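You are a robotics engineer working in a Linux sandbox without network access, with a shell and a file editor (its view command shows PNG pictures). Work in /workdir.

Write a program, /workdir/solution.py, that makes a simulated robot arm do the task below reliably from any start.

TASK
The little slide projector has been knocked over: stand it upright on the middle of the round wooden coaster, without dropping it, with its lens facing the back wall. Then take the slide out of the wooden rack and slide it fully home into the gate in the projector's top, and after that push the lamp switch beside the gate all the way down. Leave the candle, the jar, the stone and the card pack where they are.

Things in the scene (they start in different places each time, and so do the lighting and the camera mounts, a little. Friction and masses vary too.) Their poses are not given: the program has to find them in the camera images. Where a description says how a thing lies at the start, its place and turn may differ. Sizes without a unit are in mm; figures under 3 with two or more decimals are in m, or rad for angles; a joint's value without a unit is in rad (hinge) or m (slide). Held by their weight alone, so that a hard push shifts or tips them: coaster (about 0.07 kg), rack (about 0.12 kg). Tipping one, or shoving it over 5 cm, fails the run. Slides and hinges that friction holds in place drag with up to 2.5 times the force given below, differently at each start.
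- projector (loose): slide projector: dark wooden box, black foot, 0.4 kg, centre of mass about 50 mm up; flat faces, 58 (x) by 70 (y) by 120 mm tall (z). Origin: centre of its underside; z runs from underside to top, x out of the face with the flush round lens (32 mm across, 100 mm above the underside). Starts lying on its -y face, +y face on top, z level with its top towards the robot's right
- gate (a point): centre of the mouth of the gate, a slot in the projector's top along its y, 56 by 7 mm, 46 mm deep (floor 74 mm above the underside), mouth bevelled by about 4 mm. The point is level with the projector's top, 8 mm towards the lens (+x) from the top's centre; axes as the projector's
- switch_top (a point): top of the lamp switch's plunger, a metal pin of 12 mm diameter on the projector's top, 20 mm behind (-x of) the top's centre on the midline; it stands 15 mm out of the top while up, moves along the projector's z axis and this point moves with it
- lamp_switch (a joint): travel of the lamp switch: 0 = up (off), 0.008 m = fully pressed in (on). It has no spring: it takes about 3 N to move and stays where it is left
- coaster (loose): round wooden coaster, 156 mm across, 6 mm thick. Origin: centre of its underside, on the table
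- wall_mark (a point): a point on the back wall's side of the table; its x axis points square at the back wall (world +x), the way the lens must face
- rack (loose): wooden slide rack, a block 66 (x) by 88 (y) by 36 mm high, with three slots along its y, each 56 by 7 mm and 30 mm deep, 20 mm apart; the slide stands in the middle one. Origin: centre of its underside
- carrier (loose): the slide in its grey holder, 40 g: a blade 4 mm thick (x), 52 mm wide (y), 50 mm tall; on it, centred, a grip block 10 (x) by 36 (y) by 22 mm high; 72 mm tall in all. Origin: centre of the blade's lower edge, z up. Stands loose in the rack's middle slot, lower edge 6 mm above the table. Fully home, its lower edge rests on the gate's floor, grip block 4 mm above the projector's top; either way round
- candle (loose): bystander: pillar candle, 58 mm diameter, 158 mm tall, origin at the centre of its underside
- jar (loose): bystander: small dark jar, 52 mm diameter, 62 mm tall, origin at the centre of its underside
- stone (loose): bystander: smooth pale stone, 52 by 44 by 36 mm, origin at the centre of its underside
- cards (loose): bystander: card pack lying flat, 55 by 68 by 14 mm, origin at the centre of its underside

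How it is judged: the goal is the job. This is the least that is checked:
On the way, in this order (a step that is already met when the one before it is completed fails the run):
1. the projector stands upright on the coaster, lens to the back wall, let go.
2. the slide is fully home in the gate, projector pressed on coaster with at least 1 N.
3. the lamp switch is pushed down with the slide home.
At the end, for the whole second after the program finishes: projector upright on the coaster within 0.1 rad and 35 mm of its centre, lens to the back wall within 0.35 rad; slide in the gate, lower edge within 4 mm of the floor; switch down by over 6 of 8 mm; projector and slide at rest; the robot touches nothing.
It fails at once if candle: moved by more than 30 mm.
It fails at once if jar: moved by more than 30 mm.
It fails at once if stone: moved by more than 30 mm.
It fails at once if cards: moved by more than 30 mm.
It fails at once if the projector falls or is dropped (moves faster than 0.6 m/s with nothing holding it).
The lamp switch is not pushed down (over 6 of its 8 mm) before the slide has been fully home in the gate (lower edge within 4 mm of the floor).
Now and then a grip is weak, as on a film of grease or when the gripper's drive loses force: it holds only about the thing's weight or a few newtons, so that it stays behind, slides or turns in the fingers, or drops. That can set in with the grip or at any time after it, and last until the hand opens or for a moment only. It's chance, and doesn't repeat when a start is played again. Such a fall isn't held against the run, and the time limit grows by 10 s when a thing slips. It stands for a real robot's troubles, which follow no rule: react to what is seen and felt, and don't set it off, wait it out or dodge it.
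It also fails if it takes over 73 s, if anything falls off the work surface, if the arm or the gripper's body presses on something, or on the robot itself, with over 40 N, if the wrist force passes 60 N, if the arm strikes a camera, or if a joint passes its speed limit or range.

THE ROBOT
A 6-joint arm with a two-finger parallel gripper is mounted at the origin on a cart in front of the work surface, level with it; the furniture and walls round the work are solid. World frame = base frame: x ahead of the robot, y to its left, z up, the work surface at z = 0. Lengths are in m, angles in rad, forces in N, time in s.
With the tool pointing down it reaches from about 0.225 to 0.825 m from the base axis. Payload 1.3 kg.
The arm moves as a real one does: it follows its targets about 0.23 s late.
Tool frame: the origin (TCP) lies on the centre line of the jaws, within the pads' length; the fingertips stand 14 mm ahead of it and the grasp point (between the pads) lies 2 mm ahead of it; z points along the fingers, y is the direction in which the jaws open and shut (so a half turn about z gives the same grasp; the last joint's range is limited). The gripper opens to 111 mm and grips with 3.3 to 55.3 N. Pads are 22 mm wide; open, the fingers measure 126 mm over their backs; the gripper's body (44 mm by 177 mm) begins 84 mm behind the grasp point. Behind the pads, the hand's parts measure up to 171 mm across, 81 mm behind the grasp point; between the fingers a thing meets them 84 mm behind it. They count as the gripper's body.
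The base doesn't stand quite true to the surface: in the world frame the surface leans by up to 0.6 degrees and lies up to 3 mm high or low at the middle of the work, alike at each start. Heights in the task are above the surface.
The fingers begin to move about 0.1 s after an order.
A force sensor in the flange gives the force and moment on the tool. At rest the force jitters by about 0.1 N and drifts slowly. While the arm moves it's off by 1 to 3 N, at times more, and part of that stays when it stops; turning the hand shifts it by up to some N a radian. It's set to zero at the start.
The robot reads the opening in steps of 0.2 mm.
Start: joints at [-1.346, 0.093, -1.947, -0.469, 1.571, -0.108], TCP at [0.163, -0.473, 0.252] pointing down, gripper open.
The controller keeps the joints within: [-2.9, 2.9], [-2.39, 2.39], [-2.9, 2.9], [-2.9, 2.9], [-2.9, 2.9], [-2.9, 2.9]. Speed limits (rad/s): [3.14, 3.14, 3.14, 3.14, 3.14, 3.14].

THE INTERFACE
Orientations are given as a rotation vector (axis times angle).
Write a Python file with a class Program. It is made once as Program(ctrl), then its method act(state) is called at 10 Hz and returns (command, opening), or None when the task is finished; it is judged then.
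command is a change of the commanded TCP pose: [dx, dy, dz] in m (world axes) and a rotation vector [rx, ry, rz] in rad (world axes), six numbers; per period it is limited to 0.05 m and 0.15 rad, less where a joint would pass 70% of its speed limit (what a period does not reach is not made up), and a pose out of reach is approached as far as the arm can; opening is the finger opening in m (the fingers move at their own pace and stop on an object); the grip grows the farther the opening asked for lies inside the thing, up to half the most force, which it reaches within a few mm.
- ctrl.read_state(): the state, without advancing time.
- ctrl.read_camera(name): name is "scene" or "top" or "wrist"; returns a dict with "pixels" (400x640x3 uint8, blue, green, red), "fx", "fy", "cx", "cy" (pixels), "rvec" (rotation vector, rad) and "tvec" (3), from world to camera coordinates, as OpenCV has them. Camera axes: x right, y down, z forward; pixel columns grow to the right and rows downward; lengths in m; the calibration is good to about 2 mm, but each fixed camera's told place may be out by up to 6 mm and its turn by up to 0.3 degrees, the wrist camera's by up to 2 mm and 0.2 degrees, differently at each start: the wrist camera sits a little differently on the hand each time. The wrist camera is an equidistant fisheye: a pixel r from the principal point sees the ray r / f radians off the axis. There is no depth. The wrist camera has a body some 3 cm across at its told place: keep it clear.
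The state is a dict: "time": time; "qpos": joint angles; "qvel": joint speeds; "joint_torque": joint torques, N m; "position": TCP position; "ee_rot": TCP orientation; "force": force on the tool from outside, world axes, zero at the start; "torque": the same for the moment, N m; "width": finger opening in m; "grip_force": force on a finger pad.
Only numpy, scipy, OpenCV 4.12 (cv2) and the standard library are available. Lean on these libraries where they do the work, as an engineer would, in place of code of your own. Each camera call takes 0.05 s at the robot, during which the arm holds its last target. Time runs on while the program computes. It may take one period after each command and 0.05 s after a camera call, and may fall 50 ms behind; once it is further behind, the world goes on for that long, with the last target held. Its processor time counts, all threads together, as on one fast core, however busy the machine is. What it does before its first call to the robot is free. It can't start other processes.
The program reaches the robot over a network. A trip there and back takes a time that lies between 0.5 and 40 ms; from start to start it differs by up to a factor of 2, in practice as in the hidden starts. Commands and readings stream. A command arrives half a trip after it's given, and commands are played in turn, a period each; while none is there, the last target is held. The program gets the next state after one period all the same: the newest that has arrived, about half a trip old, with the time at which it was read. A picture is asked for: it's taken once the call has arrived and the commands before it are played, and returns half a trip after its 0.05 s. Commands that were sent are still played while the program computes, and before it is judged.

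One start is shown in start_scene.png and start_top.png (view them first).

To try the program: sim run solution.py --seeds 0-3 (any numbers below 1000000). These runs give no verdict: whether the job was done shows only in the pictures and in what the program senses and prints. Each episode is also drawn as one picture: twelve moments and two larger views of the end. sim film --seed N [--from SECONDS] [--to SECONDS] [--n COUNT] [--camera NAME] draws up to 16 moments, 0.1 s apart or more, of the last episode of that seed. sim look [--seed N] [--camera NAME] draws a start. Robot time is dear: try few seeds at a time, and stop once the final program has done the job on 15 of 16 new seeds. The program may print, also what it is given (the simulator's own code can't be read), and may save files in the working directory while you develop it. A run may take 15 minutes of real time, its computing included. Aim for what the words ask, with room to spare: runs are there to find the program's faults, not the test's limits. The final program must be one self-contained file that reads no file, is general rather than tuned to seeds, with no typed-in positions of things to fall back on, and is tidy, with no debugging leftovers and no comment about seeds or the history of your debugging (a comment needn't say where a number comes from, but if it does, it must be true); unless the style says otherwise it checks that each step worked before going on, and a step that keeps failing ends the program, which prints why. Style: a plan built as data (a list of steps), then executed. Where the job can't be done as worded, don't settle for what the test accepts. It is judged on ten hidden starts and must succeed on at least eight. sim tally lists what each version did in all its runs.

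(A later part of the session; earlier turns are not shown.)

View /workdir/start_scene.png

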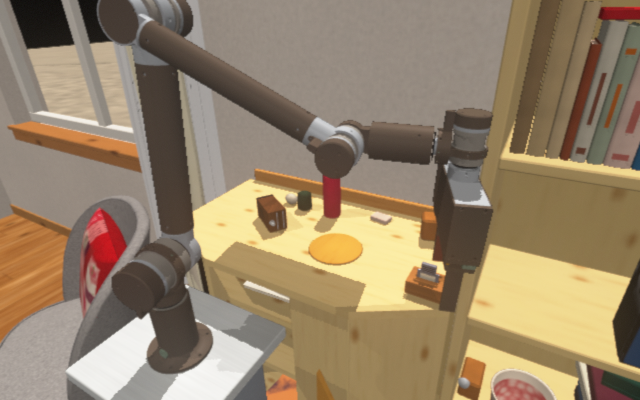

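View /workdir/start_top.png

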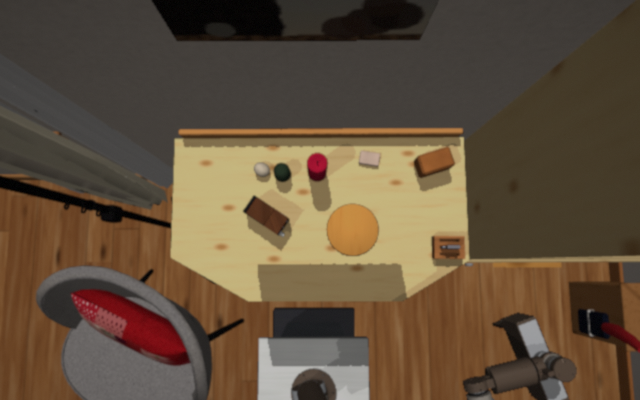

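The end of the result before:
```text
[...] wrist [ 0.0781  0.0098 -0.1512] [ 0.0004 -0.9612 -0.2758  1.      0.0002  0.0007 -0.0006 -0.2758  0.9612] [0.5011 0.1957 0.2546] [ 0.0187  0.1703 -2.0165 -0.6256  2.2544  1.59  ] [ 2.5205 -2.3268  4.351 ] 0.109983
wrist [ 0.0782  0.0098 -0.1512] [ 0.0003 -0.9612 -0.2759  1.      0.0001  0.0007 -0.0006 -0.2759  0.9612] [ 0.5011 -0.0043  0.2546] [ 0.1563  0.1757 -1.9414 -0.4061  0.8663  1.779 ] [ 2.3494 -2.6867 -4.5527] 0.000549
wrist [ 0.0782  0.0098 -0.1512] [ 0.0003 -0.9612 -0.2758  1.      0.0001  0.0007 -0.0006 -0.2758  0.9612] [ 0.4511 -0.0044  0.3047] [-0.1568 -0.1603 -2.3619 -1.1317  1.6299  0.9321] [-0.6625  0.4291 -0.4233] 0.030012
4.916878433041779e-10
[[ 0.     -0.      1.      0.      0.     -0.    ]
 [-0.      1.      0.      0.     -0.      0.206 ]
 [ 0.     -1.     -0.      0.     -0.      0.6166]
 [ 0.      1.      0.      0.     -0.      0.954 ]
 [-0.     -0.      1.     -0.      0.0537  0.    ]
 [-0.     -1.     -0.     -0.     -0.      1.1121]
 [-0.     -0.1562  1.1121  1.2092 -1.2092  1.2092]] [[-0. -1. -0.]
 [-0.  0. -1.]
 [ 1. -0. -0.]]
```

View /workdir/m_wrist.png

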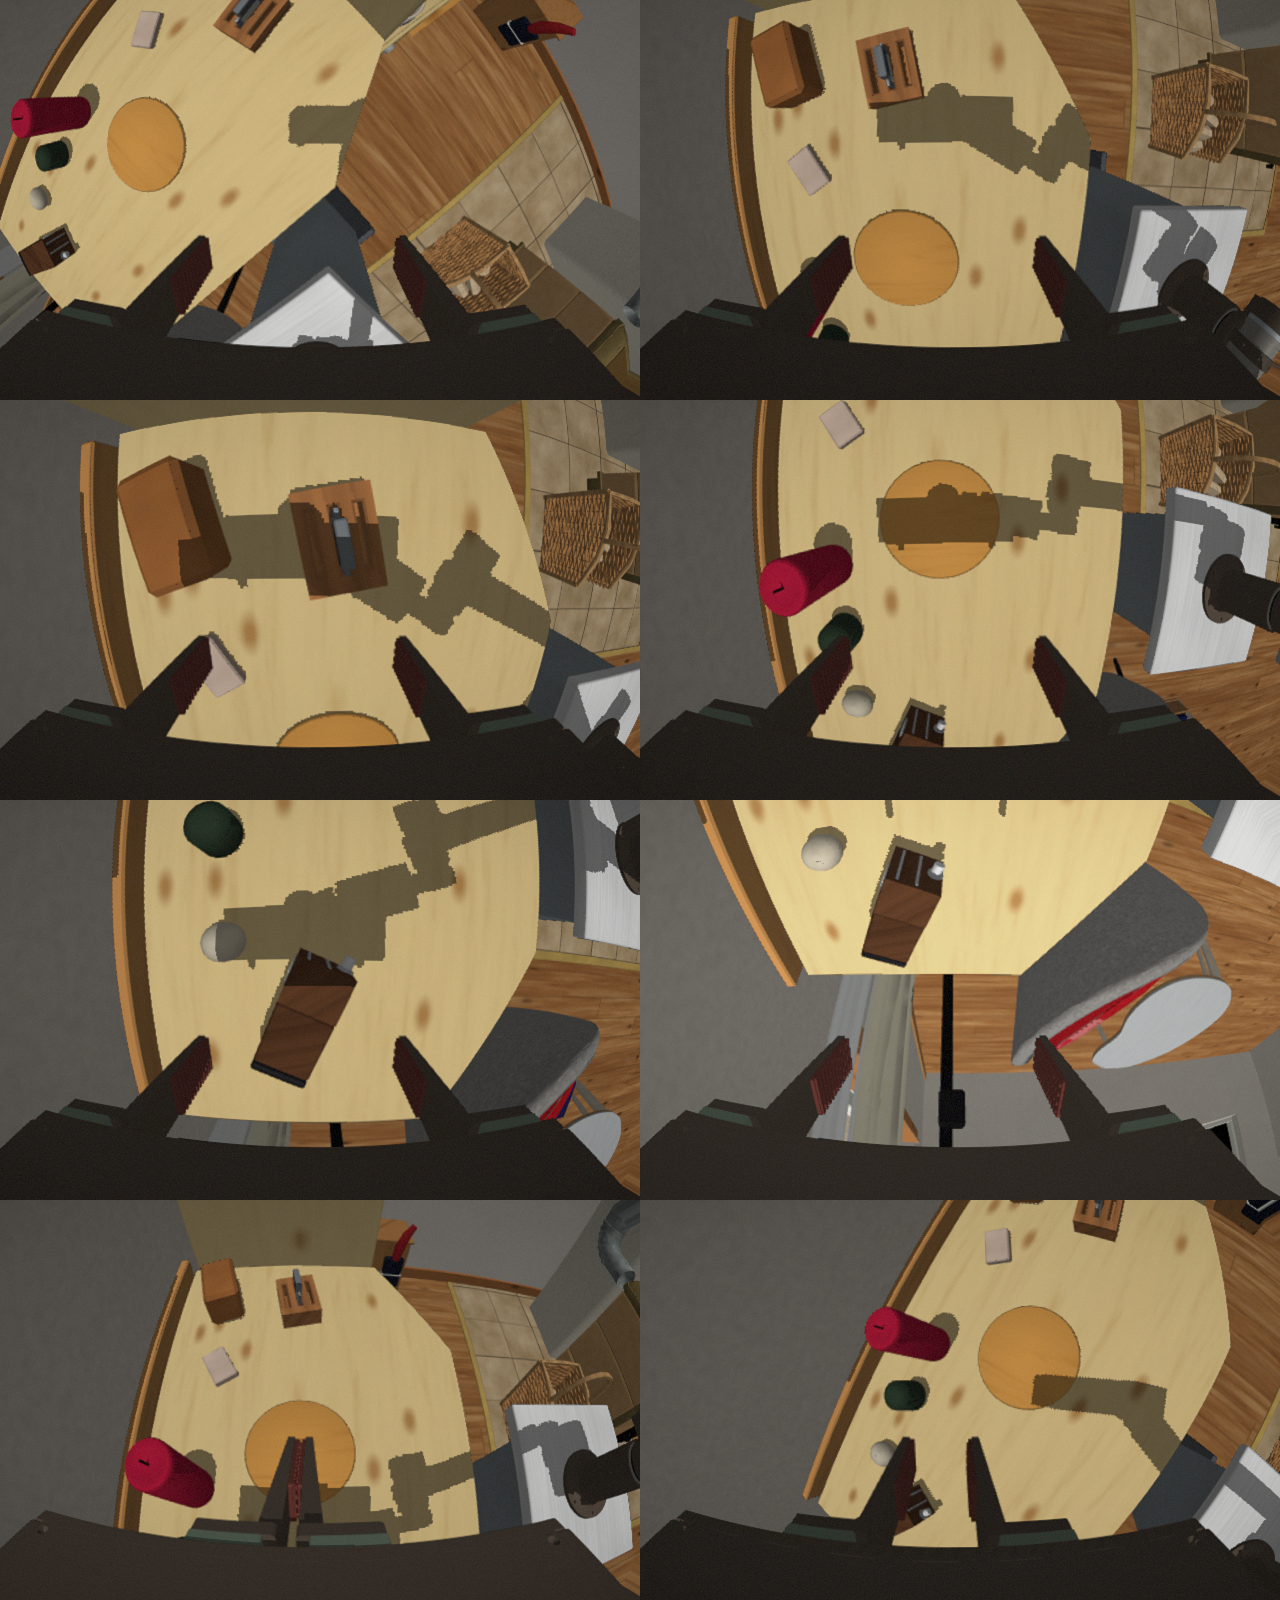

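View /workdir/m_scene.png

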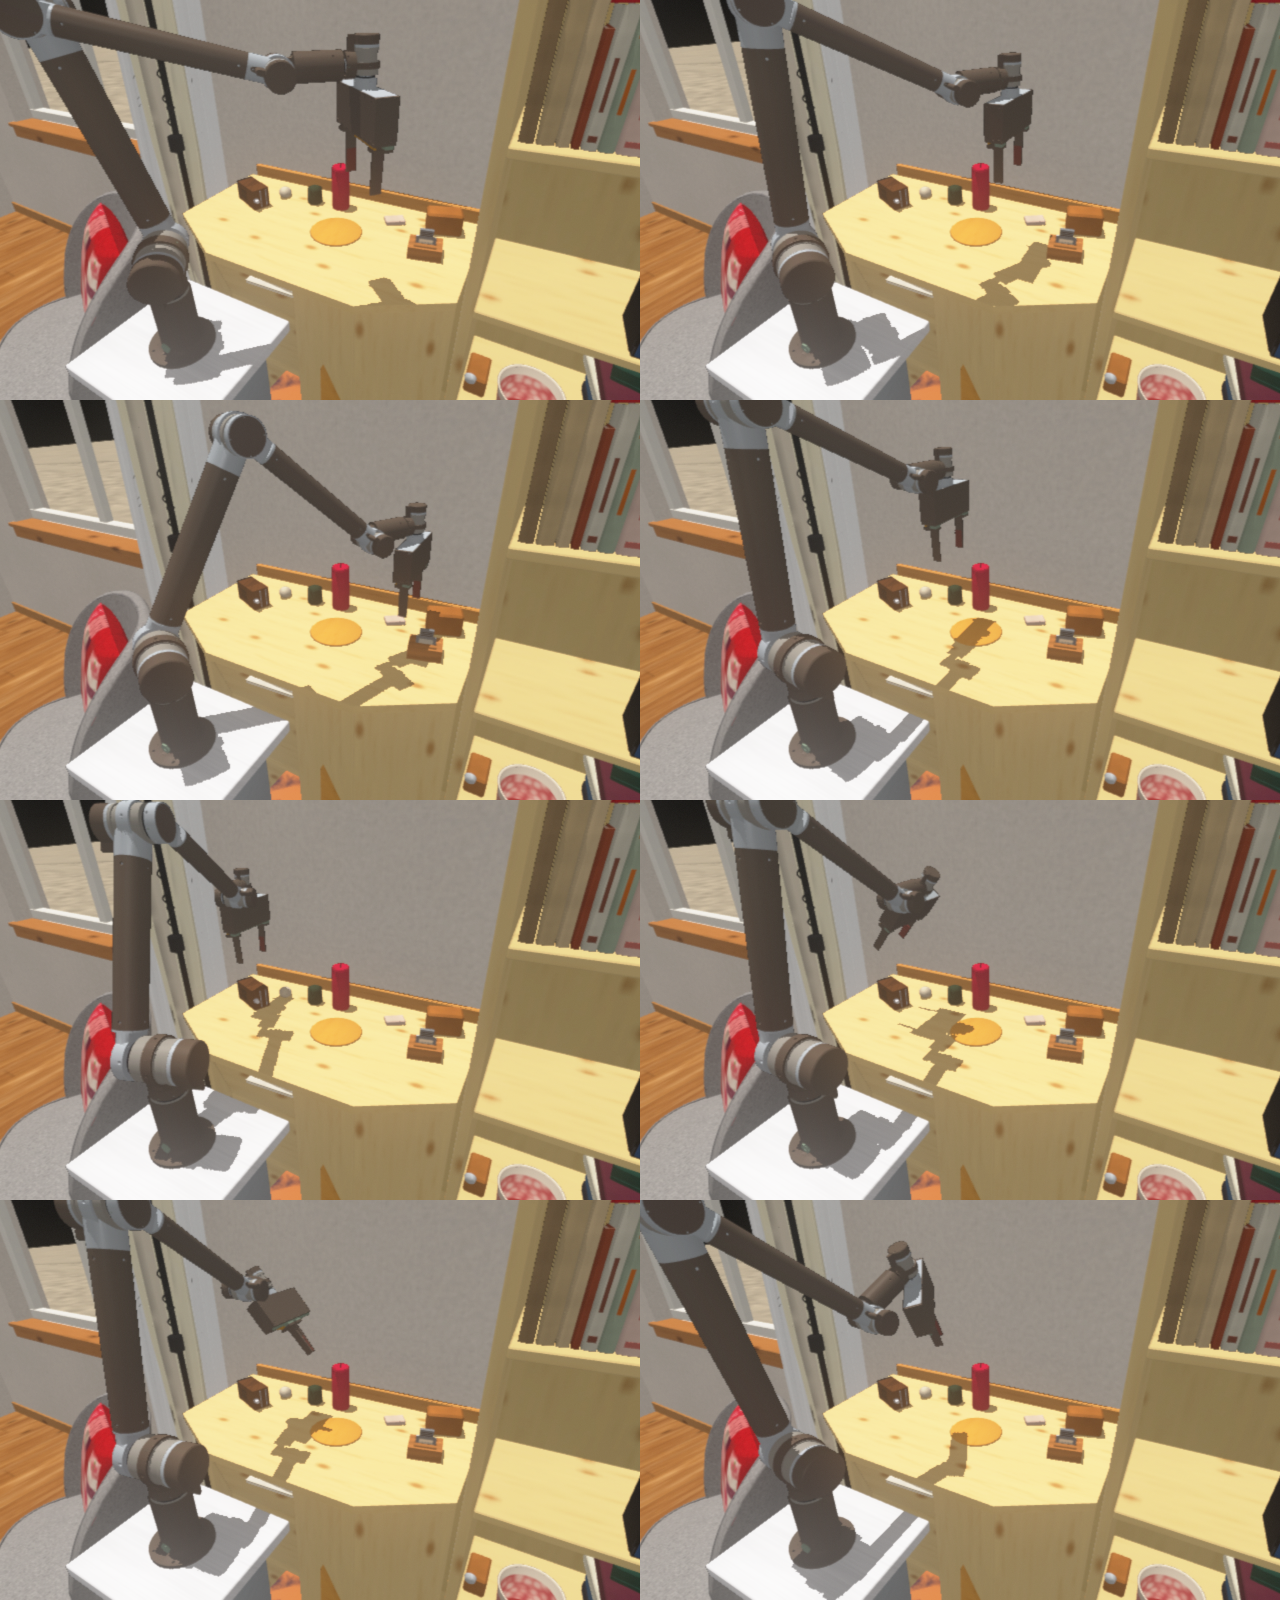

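```bash
cd /workdir; cat > dev/a2.py <<'E'
import pickle,numpy as np,cv2
from scipy.spatial.transform import Rotation as Rot
np.set_printoptions(precision=2,suppress=True,linewidth=170)
log,ims=pickle.load(open('data/probe.pkl','rb'))
p=log[0][0]['position'].copy();R=Rot.from_rotvec(log[0][0]['ee_rot'])
for i,(s,r) in enumerate(log[:-1]):
    if i<90 or 160<i<200:print(f"{s['time']:.2f}",(s['position']-p)*1000,np.degrees((Rot.from_rotvec(s['ee_rot'])*R.inv()).as_rotvec()),s['force'],s['torque'],round(s['width'],4),round(s['grip_force'],1),r[0][:3]*1000)
    p=p+r[0][:3];R=Rot.from_rotvec(r[0][3:])*R
w=[c['pixels'] for n,c,s in ims if n=='wrist']
z=lambda im,x,y:cv2.resize(im[y:y+160,x:x+160],None,fx=4,fy=4,interpolation=cv2.INTER_CUBIC)
g=lambda im:(255*(im/255.)**.7).astype('uint8')
cv2.imwrite('m.png',g(np.vstack([np.hstack([z(w[3],260,60),z(w[5],225,135)]),np.hstack([z(w[6],185,20),z(w[7],220,210)])])))
E
python3 dev/a2.py
```

View /workdir/m.png

```text
0.00 [0. 0. 0.] [0. 0. 0.] [0. 0. 0.] [-0. -0.  0.] 0.1111 0.0 [1.   1.58 0.38]
0.30 [-1.03 -1.58 -0.37] [-0.    0.   -0.21] [-0.23 -0.14 -0.05] [-0.01  0.    0.  ] 0.1111 0.0 [2.86 4.53 1.08]
0.40 [-3.93 -5.99 -1.33] [-0.01  0.   -0.81] [-0.12 -0.09 -0.02] [-0.01  0.01 -0.01] 0.1102 0.0 [4.51 7.15 1.71]
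0.50 [ -8.31 -12.97  -1.09] [-0.25  0.   -1.66] [-0.21 -0.03 -0.57] [0.01 0.02 0.  ] 0.11 0.0 [5.96 9.44 2.26]
0.60 [-13.97 -21.44   0.3 ] [-0.87  0.49 -2.41] [-1.88 -0.93 -0.2 ] [-0.07  0.2   0.01] 0.11 0.0 [ 7.2  11.4   2.73]
0.70 [-14.57 -26.62  -0.27] [-0.96  0.01 -2.98] [-1.16 -0.25 -0.48] [ 0.    0.02 -0.  ] 0.11 0.0 [ 8.23 13.04  3.12]
0.80 [-17.02 -31.51  -0.78] [-1.16  0.1  -3.47] [-1.16 -0.13 -0.32] [-0.01  0.03 -0.01] 0.11 0.0 [ 9.06 14.35  3.43]
0.90 [-18.41 -34.67  -1.97] [-1.07 -0.02 -3.89] [-1.14 -0.43 -0.48] [0.01 0.03 0.  ] 0.11 0.0 [ 9.67 15.33  3.66]
1.00 [-19.68 -37.44  -2.65] [-1.04 -0.1  -4.24] [-1.19 -0.11 -0.86] [-0.01  0.05 -0.  ] 0.11 0.0 [10.09 15.98  3.82]
1.10 [-20.7  -39.5   -3.21] [-1.01 -0.18 -4.51] [-1.41 -0.12 -0.61] [ 0.    0.06 -0.  ] 0.11 0.0 [10.29 16.31  3.9 ]
1.20 [-21.45 -40.94  -3.52] [-1.   -0.23 -4.69] [-1.05  0.5  -0.77] [0.01 0.07 0.01] 0.11 0.0 [10.29 16.31  3.9 ]
1.30 [-21.82 -41.68  -3.6 ] [-1.   -0.27 -4.78] [-2.72 -0.23 -0.47] [0.02 0.07 0.  ] 0.11 0.0 [10.09 15.98  3.82]
1.40 [-21.76 -41.65  -3.53] [-1.   -0.31 -4.78] [-2.25  0.93 -0.69] [0.02 0.09 0.  ] 0.11 0.0 [ 9.67 15.33  3.66]
1.50 [-21.25 -40.85  -3.27] [-1.   -0.36 -4.61] [-2.54  0.7  -0.4 ] [ 0.02  0.09 -0.  ] 0.11 0.0 [ 9.06 14.35  3.43]
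1.60 [-20.31 -39.29  -2.85] [-1.   -0.4  -4.37] [-2.85  0.72 -0.49] [0.01 0.1  0.01] 0.11 0.0 [ 8.23 13.04  3.12]
1.70 [-18.88 -36.95  -2.26] [-0.99 -0.45 -4.07] [-3.19 -0.26 -0.43] [-0.    0.13  0.01] 0.11 0.0 [ 7.2  11.4   2.73]
1.80 [-16.82 -33.7   -1.51] [-0.95 -0.54 -3.66] [-3.7  -0.07 -0.51] [-0.    0.12  0.01] 0.11 0.0 [5.96 9.44 2.26]
1.90 [-13.89 -29.35  -0.58] [-0.81 -0.74 -3.16] [-3.27 -0.33 -0.29] [-0.01  0.13  0.01] 0.11 0.0 [4.51 7.15 1.71]
2.00 [-10.19 -23.86   0.44] [-0.59 -1.   -2.54] [-3.98 -0.39 -0.13] [0.01 0.15 0.02] 0.11 0.0 [2.86 4.53 1.08]
2.10 [ -6.73 -17.69   1.07] [-0.53 -0.93 -1.76] [-4.2  -0.33  0.05] [0.   0.15 0.02] 0.11 0.0 [1.   1.58 0.38]
2.20 [ -2.63 -10.39   1.57] [-0.55 -0.72 -0.72] [-5.   -0.26 -0.21] [0.01 0.15 0.02] 0.11 0.0 [0. 0. 0.]
2.30 [-1.14 -6.46  2.08] [-0.73 -0.38 -0.15] [-4.6  -0.08 -0.08] [-0.01  0.15  0.02] 0.11 0.0 [0. 0. 0.]
2.40 [-0.46 -4.45  2.17] [-0.74 -0.25  0.07] [-4.37 -0.19 -0.54] [-0.01  0.16  0.02] 0.11 0.0 [0. 0. 0.]
2.50 [ 0.74 -2.84  2.17] [-0.45 -0.5   0.1 ] [-4.15 -0.37 -0.3 ] [0.02 0.11 0.02] 0.11 0.0 [0. 0. 0.]
2.60 [ 0.57 -3.09  2.43] [-0.52 -0.44  0.09] [-4.28 -0.43 -0.45] [-0.01  0.16  0.02] 0.11 0.0 [0. 0. 0.]
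2.70 [ 0.83 -3.7   3.44] [-0.65 -0.49  0.07] [-4.27 -0.12 -0.62] [-0.01  0.15  0.02] 0.11 0.0 [0. 0. 0.]
2.80 [ 0.95 -3.98  3.91] [-0.71 -0.5   0.07] [-4.1 -0.3 -0.6] [-0.01  0.16  0.02] 0.11 0.0 [0. 0. 0.]
2.90 [ 1.01 -4.18  4.19] [-0.75 -0.51  0.07] [-4.04 -0.42 -0.48] [-0.    0.15  0.02] 0.11 0.0 [ 1.09  0.36 -0.36]
3.22 [-0.07 -4.68  4.81] [-0.77 -0.49  0.41] [-3.99 -0.26 -0.34] [0.01 0.15 0.02] 0.11 0.0 [ 3.11  1.04 -1.04]
3.32 [-3.19 -5.75  5.88] [-0.77 -0.48  1.26] [-4.18 -0.48 -0.5 ] [0.01 0.15 0.02] 0.11 0.0 [ 4.91  1.64 -1.64]
3.42 [-7.87 -6.99  7.49] [-0.83 -0.35  2.37] [-4.4  -0.3  -0.46] [-0.    0.16  0.02] 0.11 0.0 [ 6.49  2.16 -2.16]
3.52 [-12.8  -8.7  10.1] [-1.08 -0.3   3.5 ] [-4.66  0.29 -0.72] [0.03 0.18 0.02] 0.11 0.0 [ 7.84  2.61 -2.61]
3.62 [-16.68 -10.94  12.1 ] [-1.3  -0.2   4.57] [-4.45 -0.38 -0.79] [0.01 0.16 0.02] 0.11 0.0 [ 8.96  2.99 -2.99]
3.72 [-20.03 -12.32  13.02] [-1.26 -0.17  5.48] [-4.19 -0.18 -0.53] [0.01 0.14 0.02] 0.11 0.0 [ 9.86  3.29 -3.29]
3.82 [-22.75 -13.59  13.98] [-1.25 -0.16  6.25] [-2.75 -0.04 -0.13] [0.   0.12 0.01] 0.11 0.0 [10.54  3.51 -3.51]
3.92 [-24.87 -14.55  14.68] [-1.23 -0.13  6.88] [-3.15  0.28 -0.91] [0.03 0.12 0.02] 0.11 0.0 [10.99  3.66 -3.66]
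4.02 [-26.37 -15.2   15.24] [-1.24 -0.08  7.39] [-3.21  0.89 -0.02] [0.04 0.1  0.01] 0.11 0.0 [11.21  3.74 -3.74]
4.12 [-27.35 -15.69  15.63] [-1.24 -0.03  7.72] [-1.82 -0.64 -0.21] [ 0.02  0.08 -0.  ] 0.11 0.0 [11.21  3.74 -3.74]
4.22 [-27.8  -16.01  15.84] [-1.25  0.02  7.88] [-1.25 -0.4   0.36] [0.03 0.06 0.01] 0.11 0.0 [10.99  3.66 -3.66]
4.32 [-27.7  -16.11  15.88] [-1.25  0.06  7.86] [-1.39  0.39 -0.29] [0.03 0.07 0.01] 0.11 0.0 [10.54  3.51 -3.51]
4.42 [-26.87 -15.75  15.72] [-1.18  0.04  7.67] [-1.18  0.49 -0.11] [0.03 0.03 0.01] 0.11 0.0 [ 9.86  3.29 -3.29]
4.52 [-25.21 -14.77  15.38] [-0.99 -0.07  7.31] [-0.26 -0.   -0.68] [ 0.02  0.02 -0.01] 0.11 0.0 [ 8.96  2.99 -2.99]
4.62 [-22.96 -13.41  14.85] [-0.77 -0.21  6.8 ] [ 0.16 -0.43 -0.36] [ 0.02 -0.   -0.  ] 0.11 0.0 [ 7.84  2.61 -2.61]
4.72 [-20.88 -12.84  14.15] [-0.78 -0.14  6.11] [ 0.56 -0.54 -0.19] [ 0.02 -0.02 -0.  ] 0.11 0.0 [ 6.49  2.16 -2.16]
4.82 [-18.22 -11.98  13.27] [-0.79 -0.1   5.28] [ 1.32 -0.61 -0.59] [ 0.   -0.04  0.01] 0.11 0.0 [ 4.91  1.64 -1.64]
4.92 [-15.04 -10.93  12.2 ] [-0.79 -0.07  4.28] [ 2.01 -0.37 -0.01] [ 0.01 -0.06 -0.  ] 0.11 0.0 [ 3.11  1.04 -1.04]
5.02 [-11.33  -9.69  10.96] [-0.8  -0.05  3.12] [ 1.94 -0.97 -0.32] [ 0.   -0.05 -0.  ] 0.11 0.0 [ 1.09  0.36 -0.36]
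5.12 [-7.11 -8.26  9.52] [-0.81 -0.03  1.79] [ 1.57 -0.87 -0.44] [-0.01 -0.06 -0.01] 0.11 0.0 [0. 0. 0.]
5.22 [-3.37 -7.14  8.2 ] [-0.88 -0.01  0.72] [ 2.49 -1.32  0.18] [-0.01 -0.08 -0.01] 0.11 0.0 [0. 0. 0.]
5.32 [-1.19 -6.06  6.71] [-0.9   0.09  0.23] [ 2.33 -0.94 -0.81] [-0.01 -0.08 -0.  ] 0.11 0.0 [0. 0. 0.]
5.42 [-0.04 -5.31  5.77] [-0.9   0.16  0.06] [ 2.14 -0.84 -0.47] [-0.02 -0.07 -0.  ] 0.11 0.0 [0. 0. 0.]
5.52 [ 0.55 -4.82  5.24] [-0.91  0.2   0.03] [ 2.01 -1.35 -0.09] [-0.01 -0.07 -0.01] 0.11 0.0 [0. 0. 0.]
5.62 [ 0.86 -4.52  4.94] [-0.91  0.23  0.04] [ 2.01 -0.93  0.04] [-0.01 -0.07 -0.  ] 0.11 0.0 [0. 0. 0.]
5.72 [ 1.01 -4.35  4.79] [-0.92  0.24  0.06] [ 2.28 -0.94 -0.53] [-0.01 -0.07 -0.01] 0.11 0.0 [0. 0. 0.]
5.82 [ 1.07 -4.28  4.71] [-0.92  0.25  0.07] [ 2.47 -0.86 -0.22] [-0.02 -0.07 -0.01] 0.11 0.0 [ 0.73 -0.58 -0.87]
6.12 [ 0.38 -3.71  5.53] [-0.93  0.25  0.07] [ 2.25 -1.03 -0.24] [-0.01 -0.08  0.  ] 0.11 0.0 [ 2.08 -1.66 -2.49]
6.22 [-1.51 -2.16  7.8 ] [-0.93  0.25  0.07] [ 2.08 -1.27 -0.42] [-0.02 -0.08 -0.01] 0.11 0.0 [ 3.28 -2.62 -3.93]
6.33 [-3.87 -0.05 10.74] [-0.93  0.25  0.07] [ 2.   -1.01  0.2 ] [ 0.01 -0.07  0.01] 0.11 0.0 [ 4.33 -3.46 -5.19]
6.42 [-6.07  2.19 13.99] [-0.94  0.22  0.08] [ 1.64 -0.74 -0.31] [ 0.   -0.07 -0.  ] 0.11 0.0 [ 5.22 -4.18 -6.27]
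6.53 [-8.21  4.56 16.66] [-0.94  0.23  0.16] [ 1.83 -1.11 -0.36] [-0.   -0.07  0.01] 0.11 0.0 [ 5.98 -4.78 -7.17]
6.62 [-9.95  6.81 19.06] [-0.92  0.24  0.25] [ 1.73 -0.46  0.17] [ 0.02 -0.08 -0.  ] 0.11 0.0 [ 6.58 -5.26 -7.89]
6.72 [-11.73   8.01  21.07] [-0.92  0.25  0.24] [ 2.64 -0.76  0.21] [ 0.01 -0.07 -0.  ] 0.11 0.0 [ 7.03 -5.62 -8.43]
6.83 [-13.27   8.67  22.71] [-0.92  0.26  0.19] [ 2.84 -0.68  0.06] [ 0.01 -0.08 -0.  ] 0.11 0.0 [ 7.33 -5.86 -8.79]
6.92 [-14.5    9.03  23.95] [-0.92  0.26  0.14] [ 1.72 -0.28  0.19] [ 0.01 -0.07  0.  ] 0.11 0.0 [ 7.47 -5.98 -8.97]
7.03 [-15.33   9.23  24.78] [-0.92  0.27  0.1 ] [ 2.36 -1.1  -0.25] [-0.01 -0.06 -0.  ] 0.11 0.0 [ 7.48 -5.98 -8.97]
7.12 [-15.72   9.35  25.17] [-0.92  0.27  0.08] [ 1.87 -0.57  0.64] [ 0.   -0.08  0.01] 0.11 0.0 [ 7.33 -5.86 -8.79]
7.22 [-15.75   9.28  25.12] [-0.92  0.28  0.07] [ 2.3  -0.68 -0.12] [-0.   -0.07 -0.  ] 0.11 0.0 [ 7.02 -5.62 -8.43]
7.33 [-15.39   8.96  24.65] [-0.91  0.28  0.07] [ 2.68 -0.5  -0.12] [-0.01 -0.08 -0.  ] 0.11 0.0 [ 6.58 -5.26 -7.89]
7.42 [-14.71   8.38  23.72] [-0.91  0.29  0.07] [ 1.81 -0.29 -0.36] [ 0.01 -0.07 -0.  ] 0.11 0.0 [ 5.97 -4.78 -7.17]
7.53 [-13.67   7.52  22.38] [-0.91  0.29  0.07] [ 2.48 -0.47 -0.19] [-0.01 -0.09 -0.  ] 0.11 0.0 [ 5.23 -4.18 -6.27]
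7.62 [-12.32   6.41  20.66] [-0.91  0.29  0.07] [ 2.01 -0.51 -0.94] [ 0.01 -0.08  0.  ] 0.11 0.0 [ 4.32 -3.46 -5.19]
7.72 [-10.59   5.01  18.66] [-0.91  0.28  0.07] [ 1.84 -0.47 -0.59] [-0.   -0.08 -0.  ] 0.11 0.0 [ 3.27 -2.62 -3.93]
7.83 [-8.55  3.33 16.2 ] [-0.92  0.28  0.07] [ 2.28 -0.51 -0.38] [-0.01 -0.07  0.  ] 0.11 0.0 [ 2.08 -1.66 -2.49]
7.92 [-6.17  1.36 13.31] [-0.92  0.27  0.06] [ 2.23 -0.36 -0.  ] [-0.01 -0.08 -0.01] 0.11 0.0 [ 0.72 -0.58 -0.87]
8.03 [-3.49 -0.97  9.96] [-0.92  0.27  0.05] [ 2.37 -0.74 -0.45] [-0.01 -0.09 -0.  ] 0.11 0.0 [0. 0. 0.]
8.12 [-1.29 -3.08  7.13] [-0.93  0.27  0.03] [ 2.08 -0.59 -0.09] [-0.   -0.08  0.01] 0.11 0.0 [0. 0. 0.]
8.22 [-0.21 -4.47  5.71] [-0.93  0.26 -0.01] [ 2.14 -0.81  0.21] [-0.01 -0.08 -0.  ] 0.11 0.0 [0. 0. 0.]
8.32 [ 0.43 -4.8   5.19] [-0.93  0.24 -0.  ] [ 2.2  -1.27  0.2 ] [-0.   -0.08  0.01] 0.11 0.0 [0. 0. 0.]
8.43 [ 0.59 -5.07  4.98] [-0.94  0.24 -0.01] [ 2.18 -0.88 -0.06] [-0.01 -0.08  0.01] 0.11 0.0 [0. 0. 0.]
8.53 [ 0.72 -5.    4.86] [-0.94  0.24  0.  ] [ 2.06 -0.64 -0.02] [-0.01 -0.08 -0.01] 0.11 0.0 [0. 0. 0.]
8.62 [ 0.69 -5.1   4.78] [-0.94  0.25 -0.01] [ 2.27 -1.05 -0.2 ] [-0.   -0.08  0.01] 0.11 0.0 [0. 0. 0.]
8.72 [ 0.69 -5.1   4.74] [-0.94  0.25 -0.01] [ 2.39 -0.75 -0.05] [-0.01 -0.08 -0.01] 0.11 0.0 [-0.36  2.03  0.87]
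9.03 [ 1.05 -7.14  3.81] [-0.94  0.25 -0.01] [ 2.21 -0.97  0.09] [-0.02 -0.08  0.  ] 0.11 0.0 [-1.04  5.81  2.49]
9.13 [  2.12 -12.87   1.31] [-0.94  0.26  0.  ] [ 2.05 -0.84 -0.15] [-0.01 -0.07 -0.  ] 0.11 0.0 [-1.64  9.17  3.93]
9.23 [  4.13 -21.21  -2.6 ] [-1.09  0.35  0.  ] [ 1.92 -1.08 -0.31] [-0.03 -0.06 -0.01] 0.11 0.0 [-2.16 12.11  5.19]
9.33 [  6.03 -28.86  -6.73] [-1.16  0.41 -0.01] [ 2.84 -1.31 -1.05] [-0.03 -0.1  -0.  ] 0.11 0.0 [-2.61 14.63  6.27]
9.43 [  7.25 -34.82  -8.67] [-1.22  0.33  0.02] [ 2.54 -1.24 -0.14] [-0.04 -0.07 -0.  ] 0.11 0.0 [-2.99 16.73  7.17]
9.53 [  8.01 -39.27 -10.42] [-1.11  0.3   0.05] [ 2.96 -1.45 -0.97] [-0.03 -0.08 -0.  ] 0.11 0.0 [-3.29 18.41  7.89]
9.63 [  8.76 -43.26 -11.74] [-1.06  0.25  0.08] [ 3.14 -1.62 -0.41] [-0.03 -0.08 -0.01] 0.11 0.0 [-3.51 19.67  8.43]
9.73 [  9.4  -46.58 -12.92] [-1.03  0.22  0.09] [ 2.54 -1.24 -0.74] [-0.02 -0.08 -0.  ] 0.11 0.0 [-3.66 20.51  8.79]
17.36 [ 1.11 -4.38  4.6 ] [-0.98  0.13  0.23] [ 2.52 -2.1   4.28] [-0.35 -0.11 -0.07] 0.11 0.0 [0. 0. 0.]
17.46 [ 1.09 -4.35  4.62] [-0.96  0.14  0.23] [ 2.61 -1.91  4.24] [-0.35 -0.11 -0.07] 0.11 0.0 [ 0.   -0.65  0.  ]
17.77 [ 1.07 -3.7   4.65] [-0.67  0.14  0.22] [ 2.38 -2.19  4.12] [-0.35 -0.11 -0.07] 0.11 0.0 [ 0.  -1.9  0. ]
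17.87 [ 0.97 -1.81  4.67] [0.09 0.17 0.22] [ 2.64 -2.19  4.22] [-0.35 -0.1  -0.07] 0.1025 0.0 [ 0.   -3.05  0.  ]
17.97 [0.58 0.41 4.19] [1.02 0.23 0.21] [ 2.7  -1.72  4.72] [-0.34 -0.13 -0.07] 0.0877 0.0 [ 0.   -4.12  0.  ]
18.07 [-0.27  2.53  2.94] [1.97 0.37 0.2 ] [ 2.58 -0.8   4.77] [-0.33 -0.12 -0.07] 0.0719 0.0 [ 0.  -5.1  0. ]
18.17 [-1.35  4.37  1.26] [2.89 0.59 0.15] [ 2.45 -1.26  3.58] [-0.34 -0.09 -0.05] 0.056 0.0 [ 0.   -5.99  0.  ]
18.27 [-0.27  5.94  2.24] [3.8  0.46 0.04] [ 2.57 -1.21  3.73] [-0.31 -0.12 -0.07] 0.0401 0.0 [ 0.   -6.79  0.  ]
18.37 [0.44 7.73 3.09] [4.63 0.35 0.  ] [ 2.36 -1.35  4.68] [-0.29 -0.11 -0.05] 0.0242 0.0 [ 0.  -7.5  0. ]
18.47 [0.39 9.54 2.95] [ 5.38  0.37 -0.02] [ 2.68 -0.99  3.16] [-0.29 -0.11 -0.05] 0.0082 0.0 [ 0.   -8.12  0.  ]
18.57 [ 0.39 11.23  2.93] [ 6.07  0.38 -0.03] [ 2.31 -0.49  3.77] [-0.26 -0.12 -0.04] 0.0011 0.0 [ 0.   -8.65  0.  ]
18.67 [ 0.34 12.75  2.87] [ 6.67  0.39 -0.05] [ 2.28 -0.96  2.48] [-0.25 -0.1  -0.04] 0.0005 0.0 [ 0.  -9.1  0. ]
18.77 [ 0.28 14.06  2.82] [ 7.19  0.41 -0.06] [ 2.44 -0.74  2.89] [-0.22 -0.12 -0.03] 0.0005 0.0 [ 0.   -9.45  0.  ]
18.87 [ 0.22 15.18  2.77] [ 7.63  0.42 -0.07] [ 2.42 -0.07  2.03] [-0.2  -0.12 -0.03] 0.0005 0.0 [ 0.   -9.72  0.  ]
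18.97 [ 0.14 16.09  2.71] [ 7.98  0.44 -0.09] [ 2.1  -0.05  1.55] [-0.16 -0.1  -0.02] 0.0005 0.0 [ 0.  -9.9  0. ]
19.07 [ 0.07 16.78  2.65] [ 8.26  0.45 -0.11] [ 1.53 -0.65  1.28] [-0.13 -0.09 -0.01] 0.0005 0.0 [ 0.   -9.99  0.  ]
19.17 [-0.02 17.26  2.56] [ 8.45  0.47 -0.13] [ 2.36 -0.35  1.17] [-0.08 -0.09 -0.01] 0.0005 0.0 [ 0.   -9.99  0.  ]
19.27 [-0.09 17.54  2.48] [ 8.56  0.49 -0.15] [ 1.62 -0.44  0.04] [-0.06 -0.08 -0.  ] 0.0005 0.0 [ 0.  -9.9  0. ]
19.37 [-0.23 17.57  2.52] [ 8.59  0.49 -0.18] [ 2.27 -0.62 -0.86] [-0.02 -0.08 -0.  ] 0.0005 0.0 [ 0.   -9.72  0.  ]
19.47 [-0.4  18.07  3.13] [ 8.74  0.43 -0.21] [ 1.88 -0.85 -0.68] [ 0.01 -0.09  0.01] 0.0005 0.0 [ 0.   -9.45  0.  ]
19.57 [-0.87 19.89  3.97] [ 9.11  0.37 -0.19] [ 2.49 -0.64 -1.08] [ 0.11 -0.06  0.01] 0.0005 0.0 [ 0.  -9.1  0. ]
19.67 [-1.07 19.06  5.38] [ 8.87  0.2  -0.21] [ 2.28 -0.44 -2.09] [ 0.1  -0.07  0.03] 0.0005 0.0 [ 0.   -8.65  0.  ]
19.77 [-0.97 18.31  6.67] [ 8.6   0.02 -0.23] [ 2.62 -1.07 -1.63] [ 0.16 -0.07  0.02] 0.0005 0.0 [ 0.   -8.12  0.  ]
19.87 [-0.52 17.32  7.38] [ 8.23 -0.07 -0.25] [ 1.91 -1.95 -2.89] [ 0.2  -0.05  0.03] 0.0005 0.0 [ 0.  -7.5  0. ]
19.97 [ 0.36 16.19  8.45] [ 7.78 -0.22 -0.28] [ 2.53 -1.91 -2.45] [ 0.24 -0.04  0.03] 0.0005 0.0 [ 0.   -6.79  0.  ]
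20.07 [ 1.58 14.89  9.9 ] [ 7.26 -0.43 -0.3 ] [ 2.93 -1.61 -3.72] [ 0.27 -0.05  0.03] 0.0005 0.0 [ 0.   -5.99  0.  ]
20.17 [ 2.2  13.28 10.65] [ 6.63 -0.55 -0.32] [ 2.55 -2.21 -3.01] [ 0.3  -0.04  0.03] 0.0005 0.0 [ 0.  -5.1  0. ]
20.27 [ 2.08 11.42 10.32] [ 5.91 -0.53 -0.35] [ 2.65 -2.38 -3.59] [ 0.34 -0.04  0.03] 0.0005 0.0 [ 0.   -4.12  0.  ]
20.37 [ 2.07  9.33 10.22] [ 5.1  -0.53 -0.37] [ 2.24 -2.75 -3.31] [ 0.35 -0.02  0.03] 0.0005 0.0 [ 0.   -3.05  0.  ]
20.47 [ 2.01  7.03 10.07] [ 4.2  -0.53 -0.4 ] [ 2.54 -2.52 -4.04] [ 0.4  -0.03  0.04] 0.0005 0.0 [ 0.  -1.9  0. ]
20.57 [ 2.1   4.08 10.16] [ 3.03 -0.54 -0.39] [ 2.44 -2.43 -4.03] [ 0.39 -0.02  0.04] 0.0005 0.0 [ 0.   -0.65  0.  ]
20.67 [1.65 0.56 8.45] [ 1.57 -0.29 -0.34] [ 2.68 -2.53 -4.79] [ 0.44 -0.02  0.04] 0.0005 0.0 [0. 0. 0.]
20.77 [ 1.32 -1.94  6.72] [ 0.4  -0.06 -0.27] [ 2.13 -2.64 -4.43] [ 0.45 -0.02  0.03] 0.0005 0.0 [0. 0. 0.]
20.87 [ 1.2  -3.16  5.68] [-0.26  0.08 -0.21] [ 2.43 -2.87 -4.61] [ 0.44 -0.02  0.03] 0.0005 0.0 [0. 0. 0.]
20.97 [ 1.16 -3.67  5.13] [-0.58  0.16 -0.16] [ 2.54 -2.96 -4.75] [ 0.46 -0.02  0.03] 0.0005 0.0 [0. 0. 0.]
21.07 [ 1.14 -3.9   4.85] [-0.74  0.2  -0.13] [ 2.43 -2.9  -4.42] [ 0.46 -0.01  0.03] 0.0005 0.0 [0. 0. 0.]
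21.17 [ 1.12 -4.02  4.71] [-0.82  0.22 -0.11] [ 2.38 -2.79 -4.31] [ 0.45 -0.02  0.04] 0.0005 0.0 [0. 0. 0.]
21.27 [ 1.1  -4.11  4.66] [-0.87  0.23 -0.11] [ 2.5  -2.68 -4.25] [ 0.45 -0.01  0.04] 0.0005 0.0 [0. 0. 0.]
21.37 [ 1.09 -4.19  4.64] [-0.89  0.24 -0.1 ] [ 2.38 -2.68 -4.28] [ 0.45 -0.02  0.03] 0.0005 0.0 [-0.16  0.    0.16]
```

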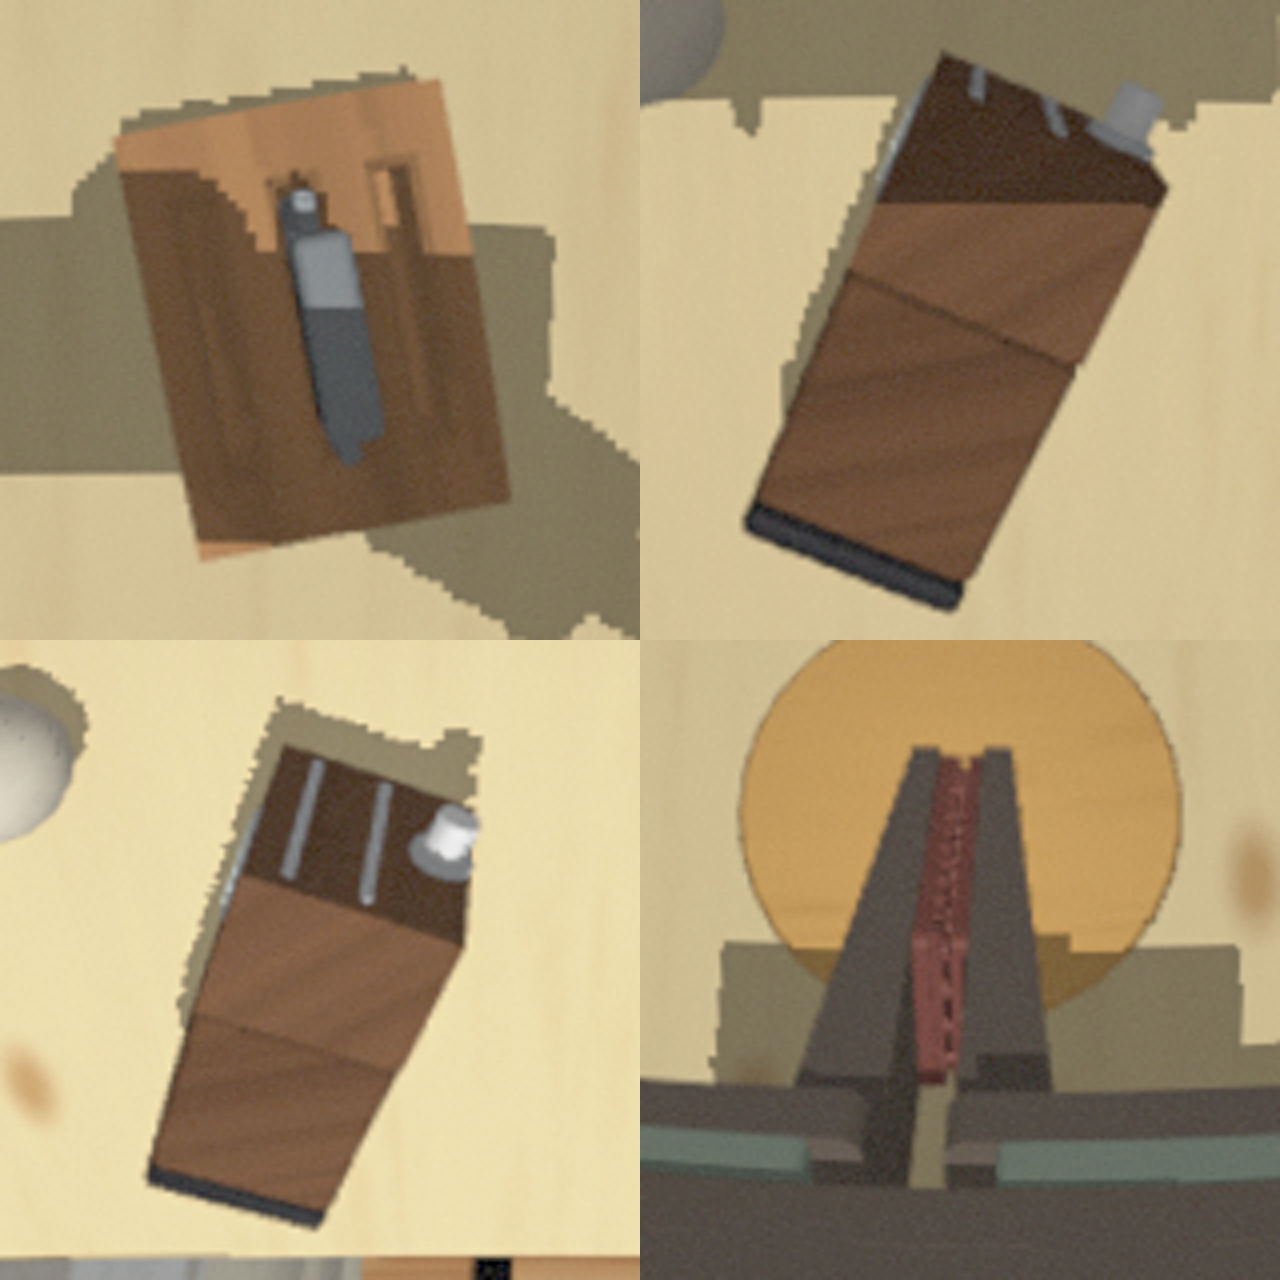

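```bash
cd /workdir; cat > dev/grab.py <<'E'
import pickle,glob
class Program:
    def __init__(s,c): s.c=c
    def act(s,st):
        n=len(glob.glob('/workdir/data/start_*.pkl'))
        pickle.dump(({k:s.c.read_camera(k) for k in('top','scene','wrist')},st),open('/workdir/data/start_%x.pkl'%(hash(st['qpos'].tobytes())&0xffffff),'wb'))
        import os;print('%x'%(hash(st['qpos'].tobytes())&0xffffff),st['position'])
E
sim run dev/grab.py --seeds 0-15 > grab.log; grep -v -e drawn -e peaks -e printed grab.log | paste - -
```

```text
seed 0: ran (1.51 s)	    3f91f1 [ 0.16227837 -0.46821031  0.24783525]
seed 1: ran (1.52 s)	    8abd43 [ 0.1622839  -0.46820521  0.24782424]
seed 2: ran (1.53 s)	    37d224 [ 0.16228885 -0.46820375  0.24782584]
seed 3: ran (1.5 s)	    851430 [ 0.16228845 -0.46820024  0.24782174]
seed 4: ran (1.52 s)	    c17836 [ 0.16228518 -0.46820229  0.24782302]
seed 5: ran (1.52 s)	    f341a4 [ 0.16228777 -0.46820586  0.24783206]
seed 6: ran (1.49 s)	    cf3215 [ 0.16227416 -0.46820691  0.24783081]
seed 7: ran (1.5 s)	    e9ddf8 [ 0.16228091 -0.46820863  0.24782505]
seed 8: ran (1.5 s)	    30919e [ 0.1622839  -0.46819343  0.24781589]
seed 9: ran (1.51 s)	    2e213b [ 0.16228755 -0.46820328  0.24783643]
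seed 10: ran (1.52 s)	    a18464 [ 0.16228439 -0.46820213  0.24781588]
seed 11: ran (1.5 s)	    cf067e [ 0.16229152 -0.46820111  0.2478223 ]
seed 12: ran (1.5 s)	    fb2114 [ 0.16228953 -0.46820058  0.24782085]
seed 13: ran (1.52 s)	    d3a79b [ 0.16228596 -0.46820339  0.24782851]
seed 14: ran (1.52 s)	    e7c8e8 [ 0.16228199 -0.46819462  0.24780925]
seed 15: ran (1.52 s)	    6a8843 [ 0.16227548 -0.46820157  0.24782042]
16 run
```

```bash
cd /workdir; i=0; for h in $(grep -E '^    [0-9a-f]+ \[' grab.log | awk '{print $1}'); do mv data/start_$h.pkl data/s$i.pkl; i=$((i+1)); done
cat > dev/a3.py <<'E'
import pickle,numpy as np,cv2
from scipy.spatial.transform import Rotation as Rot
np.set_printoptions(precision=3,suppress=True,linewidth=170)
def ortho(c,z=0,s=0.002):
    X,Y=np.meshgrid(np.arange(.85,.25,-s),np.arange(.5,-.5,-s),indexing='ij')
    P=Rot.from_rotvec(c['rvec']).apply(np.c_[X.ravel(),Y.ravel(),np.full(X.size,z)])+c['tvec']
    return cv2.remap(c['pixels'],(c['fx']*P[:,0]/P[:,2]+c['cx']).reshape(X.shape).astype('f4'),(c['fy']*P[:,1]/P[:,2]+c['cy']).reshape(X.shape).astype('f4'),cv2.INTER_CUBIC)
o=[];ch=[]
for i in range(16):
    c,st=pickle.load(open(f'data/s{i}.pkl','rb'));a=ortho(c['top']);o.append(a)
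    print(i,np.median(a[100:200,100:400].reshape(-1,3),0),-Rot.from_rotvec(c['top']['rvec']).inv().apply(c['top']['tvec']))
cv2.imwrite('m.png',np.vstack([np.hstack(o[i:i+4]) for i in range(0,16,4)]))
a=np.median(o,0).astype('uint8');a=cv2.resize(a,None,fx=2,fy=2)
for k in range(0,1000,100): cv2.line(a,(k,0),(k,600),(255,0,0),1)
for k in range(50,600,100): cv2.line(a,(0,k),(1000,k),(255,0,0),1)
cv2.imwrite('m2.png',a)
E
python3 dev/a3.py
```

View /workdir/m.png

View /workdir/m2.png

```text
0 [121. 173. 200.] [0.397 0.005 1.426]
1 [121. 182. 214.] [ 0.396 -0.006  1.422]
2 [129. 188. 219.] [ 0.383 -0.013  1.451]
3 [129. 181. 210.] [ 0.398 -0.013  1.446]
4 [153. 216. 215.] [ 0.399 -0.007  1.419]
5 [151. 218. 217.] [ 0.373 -0.007  1.449]
6 [125. 177. 187.] [ 0.381 -0.026  1.45 ]
7 [123. 178. 196.] [0.398 0.003 1.419]
8 [145. 218. 215.] [ 0.372 -0.001  1.44 ]
9 [ 92. 133. 154.] [ 0.371 -0.012  1.446]
10 [127. 182. 214.] [ 0.386 -0.011  1.452]
11 [121. 173. 201.] [ 0.374 -0.009  1.42 ]
12 [145. 206. 225.] [ 0.377 -0.015  1.452]
13 [112. 159. 181.] [ 0.397 -0.021  1.429]
14 [126. 181. 213.] [ 0.373 -0.012  1.42 ]
15 [157. 218. 220.] [ 0.376 -0.023  1.419]
```

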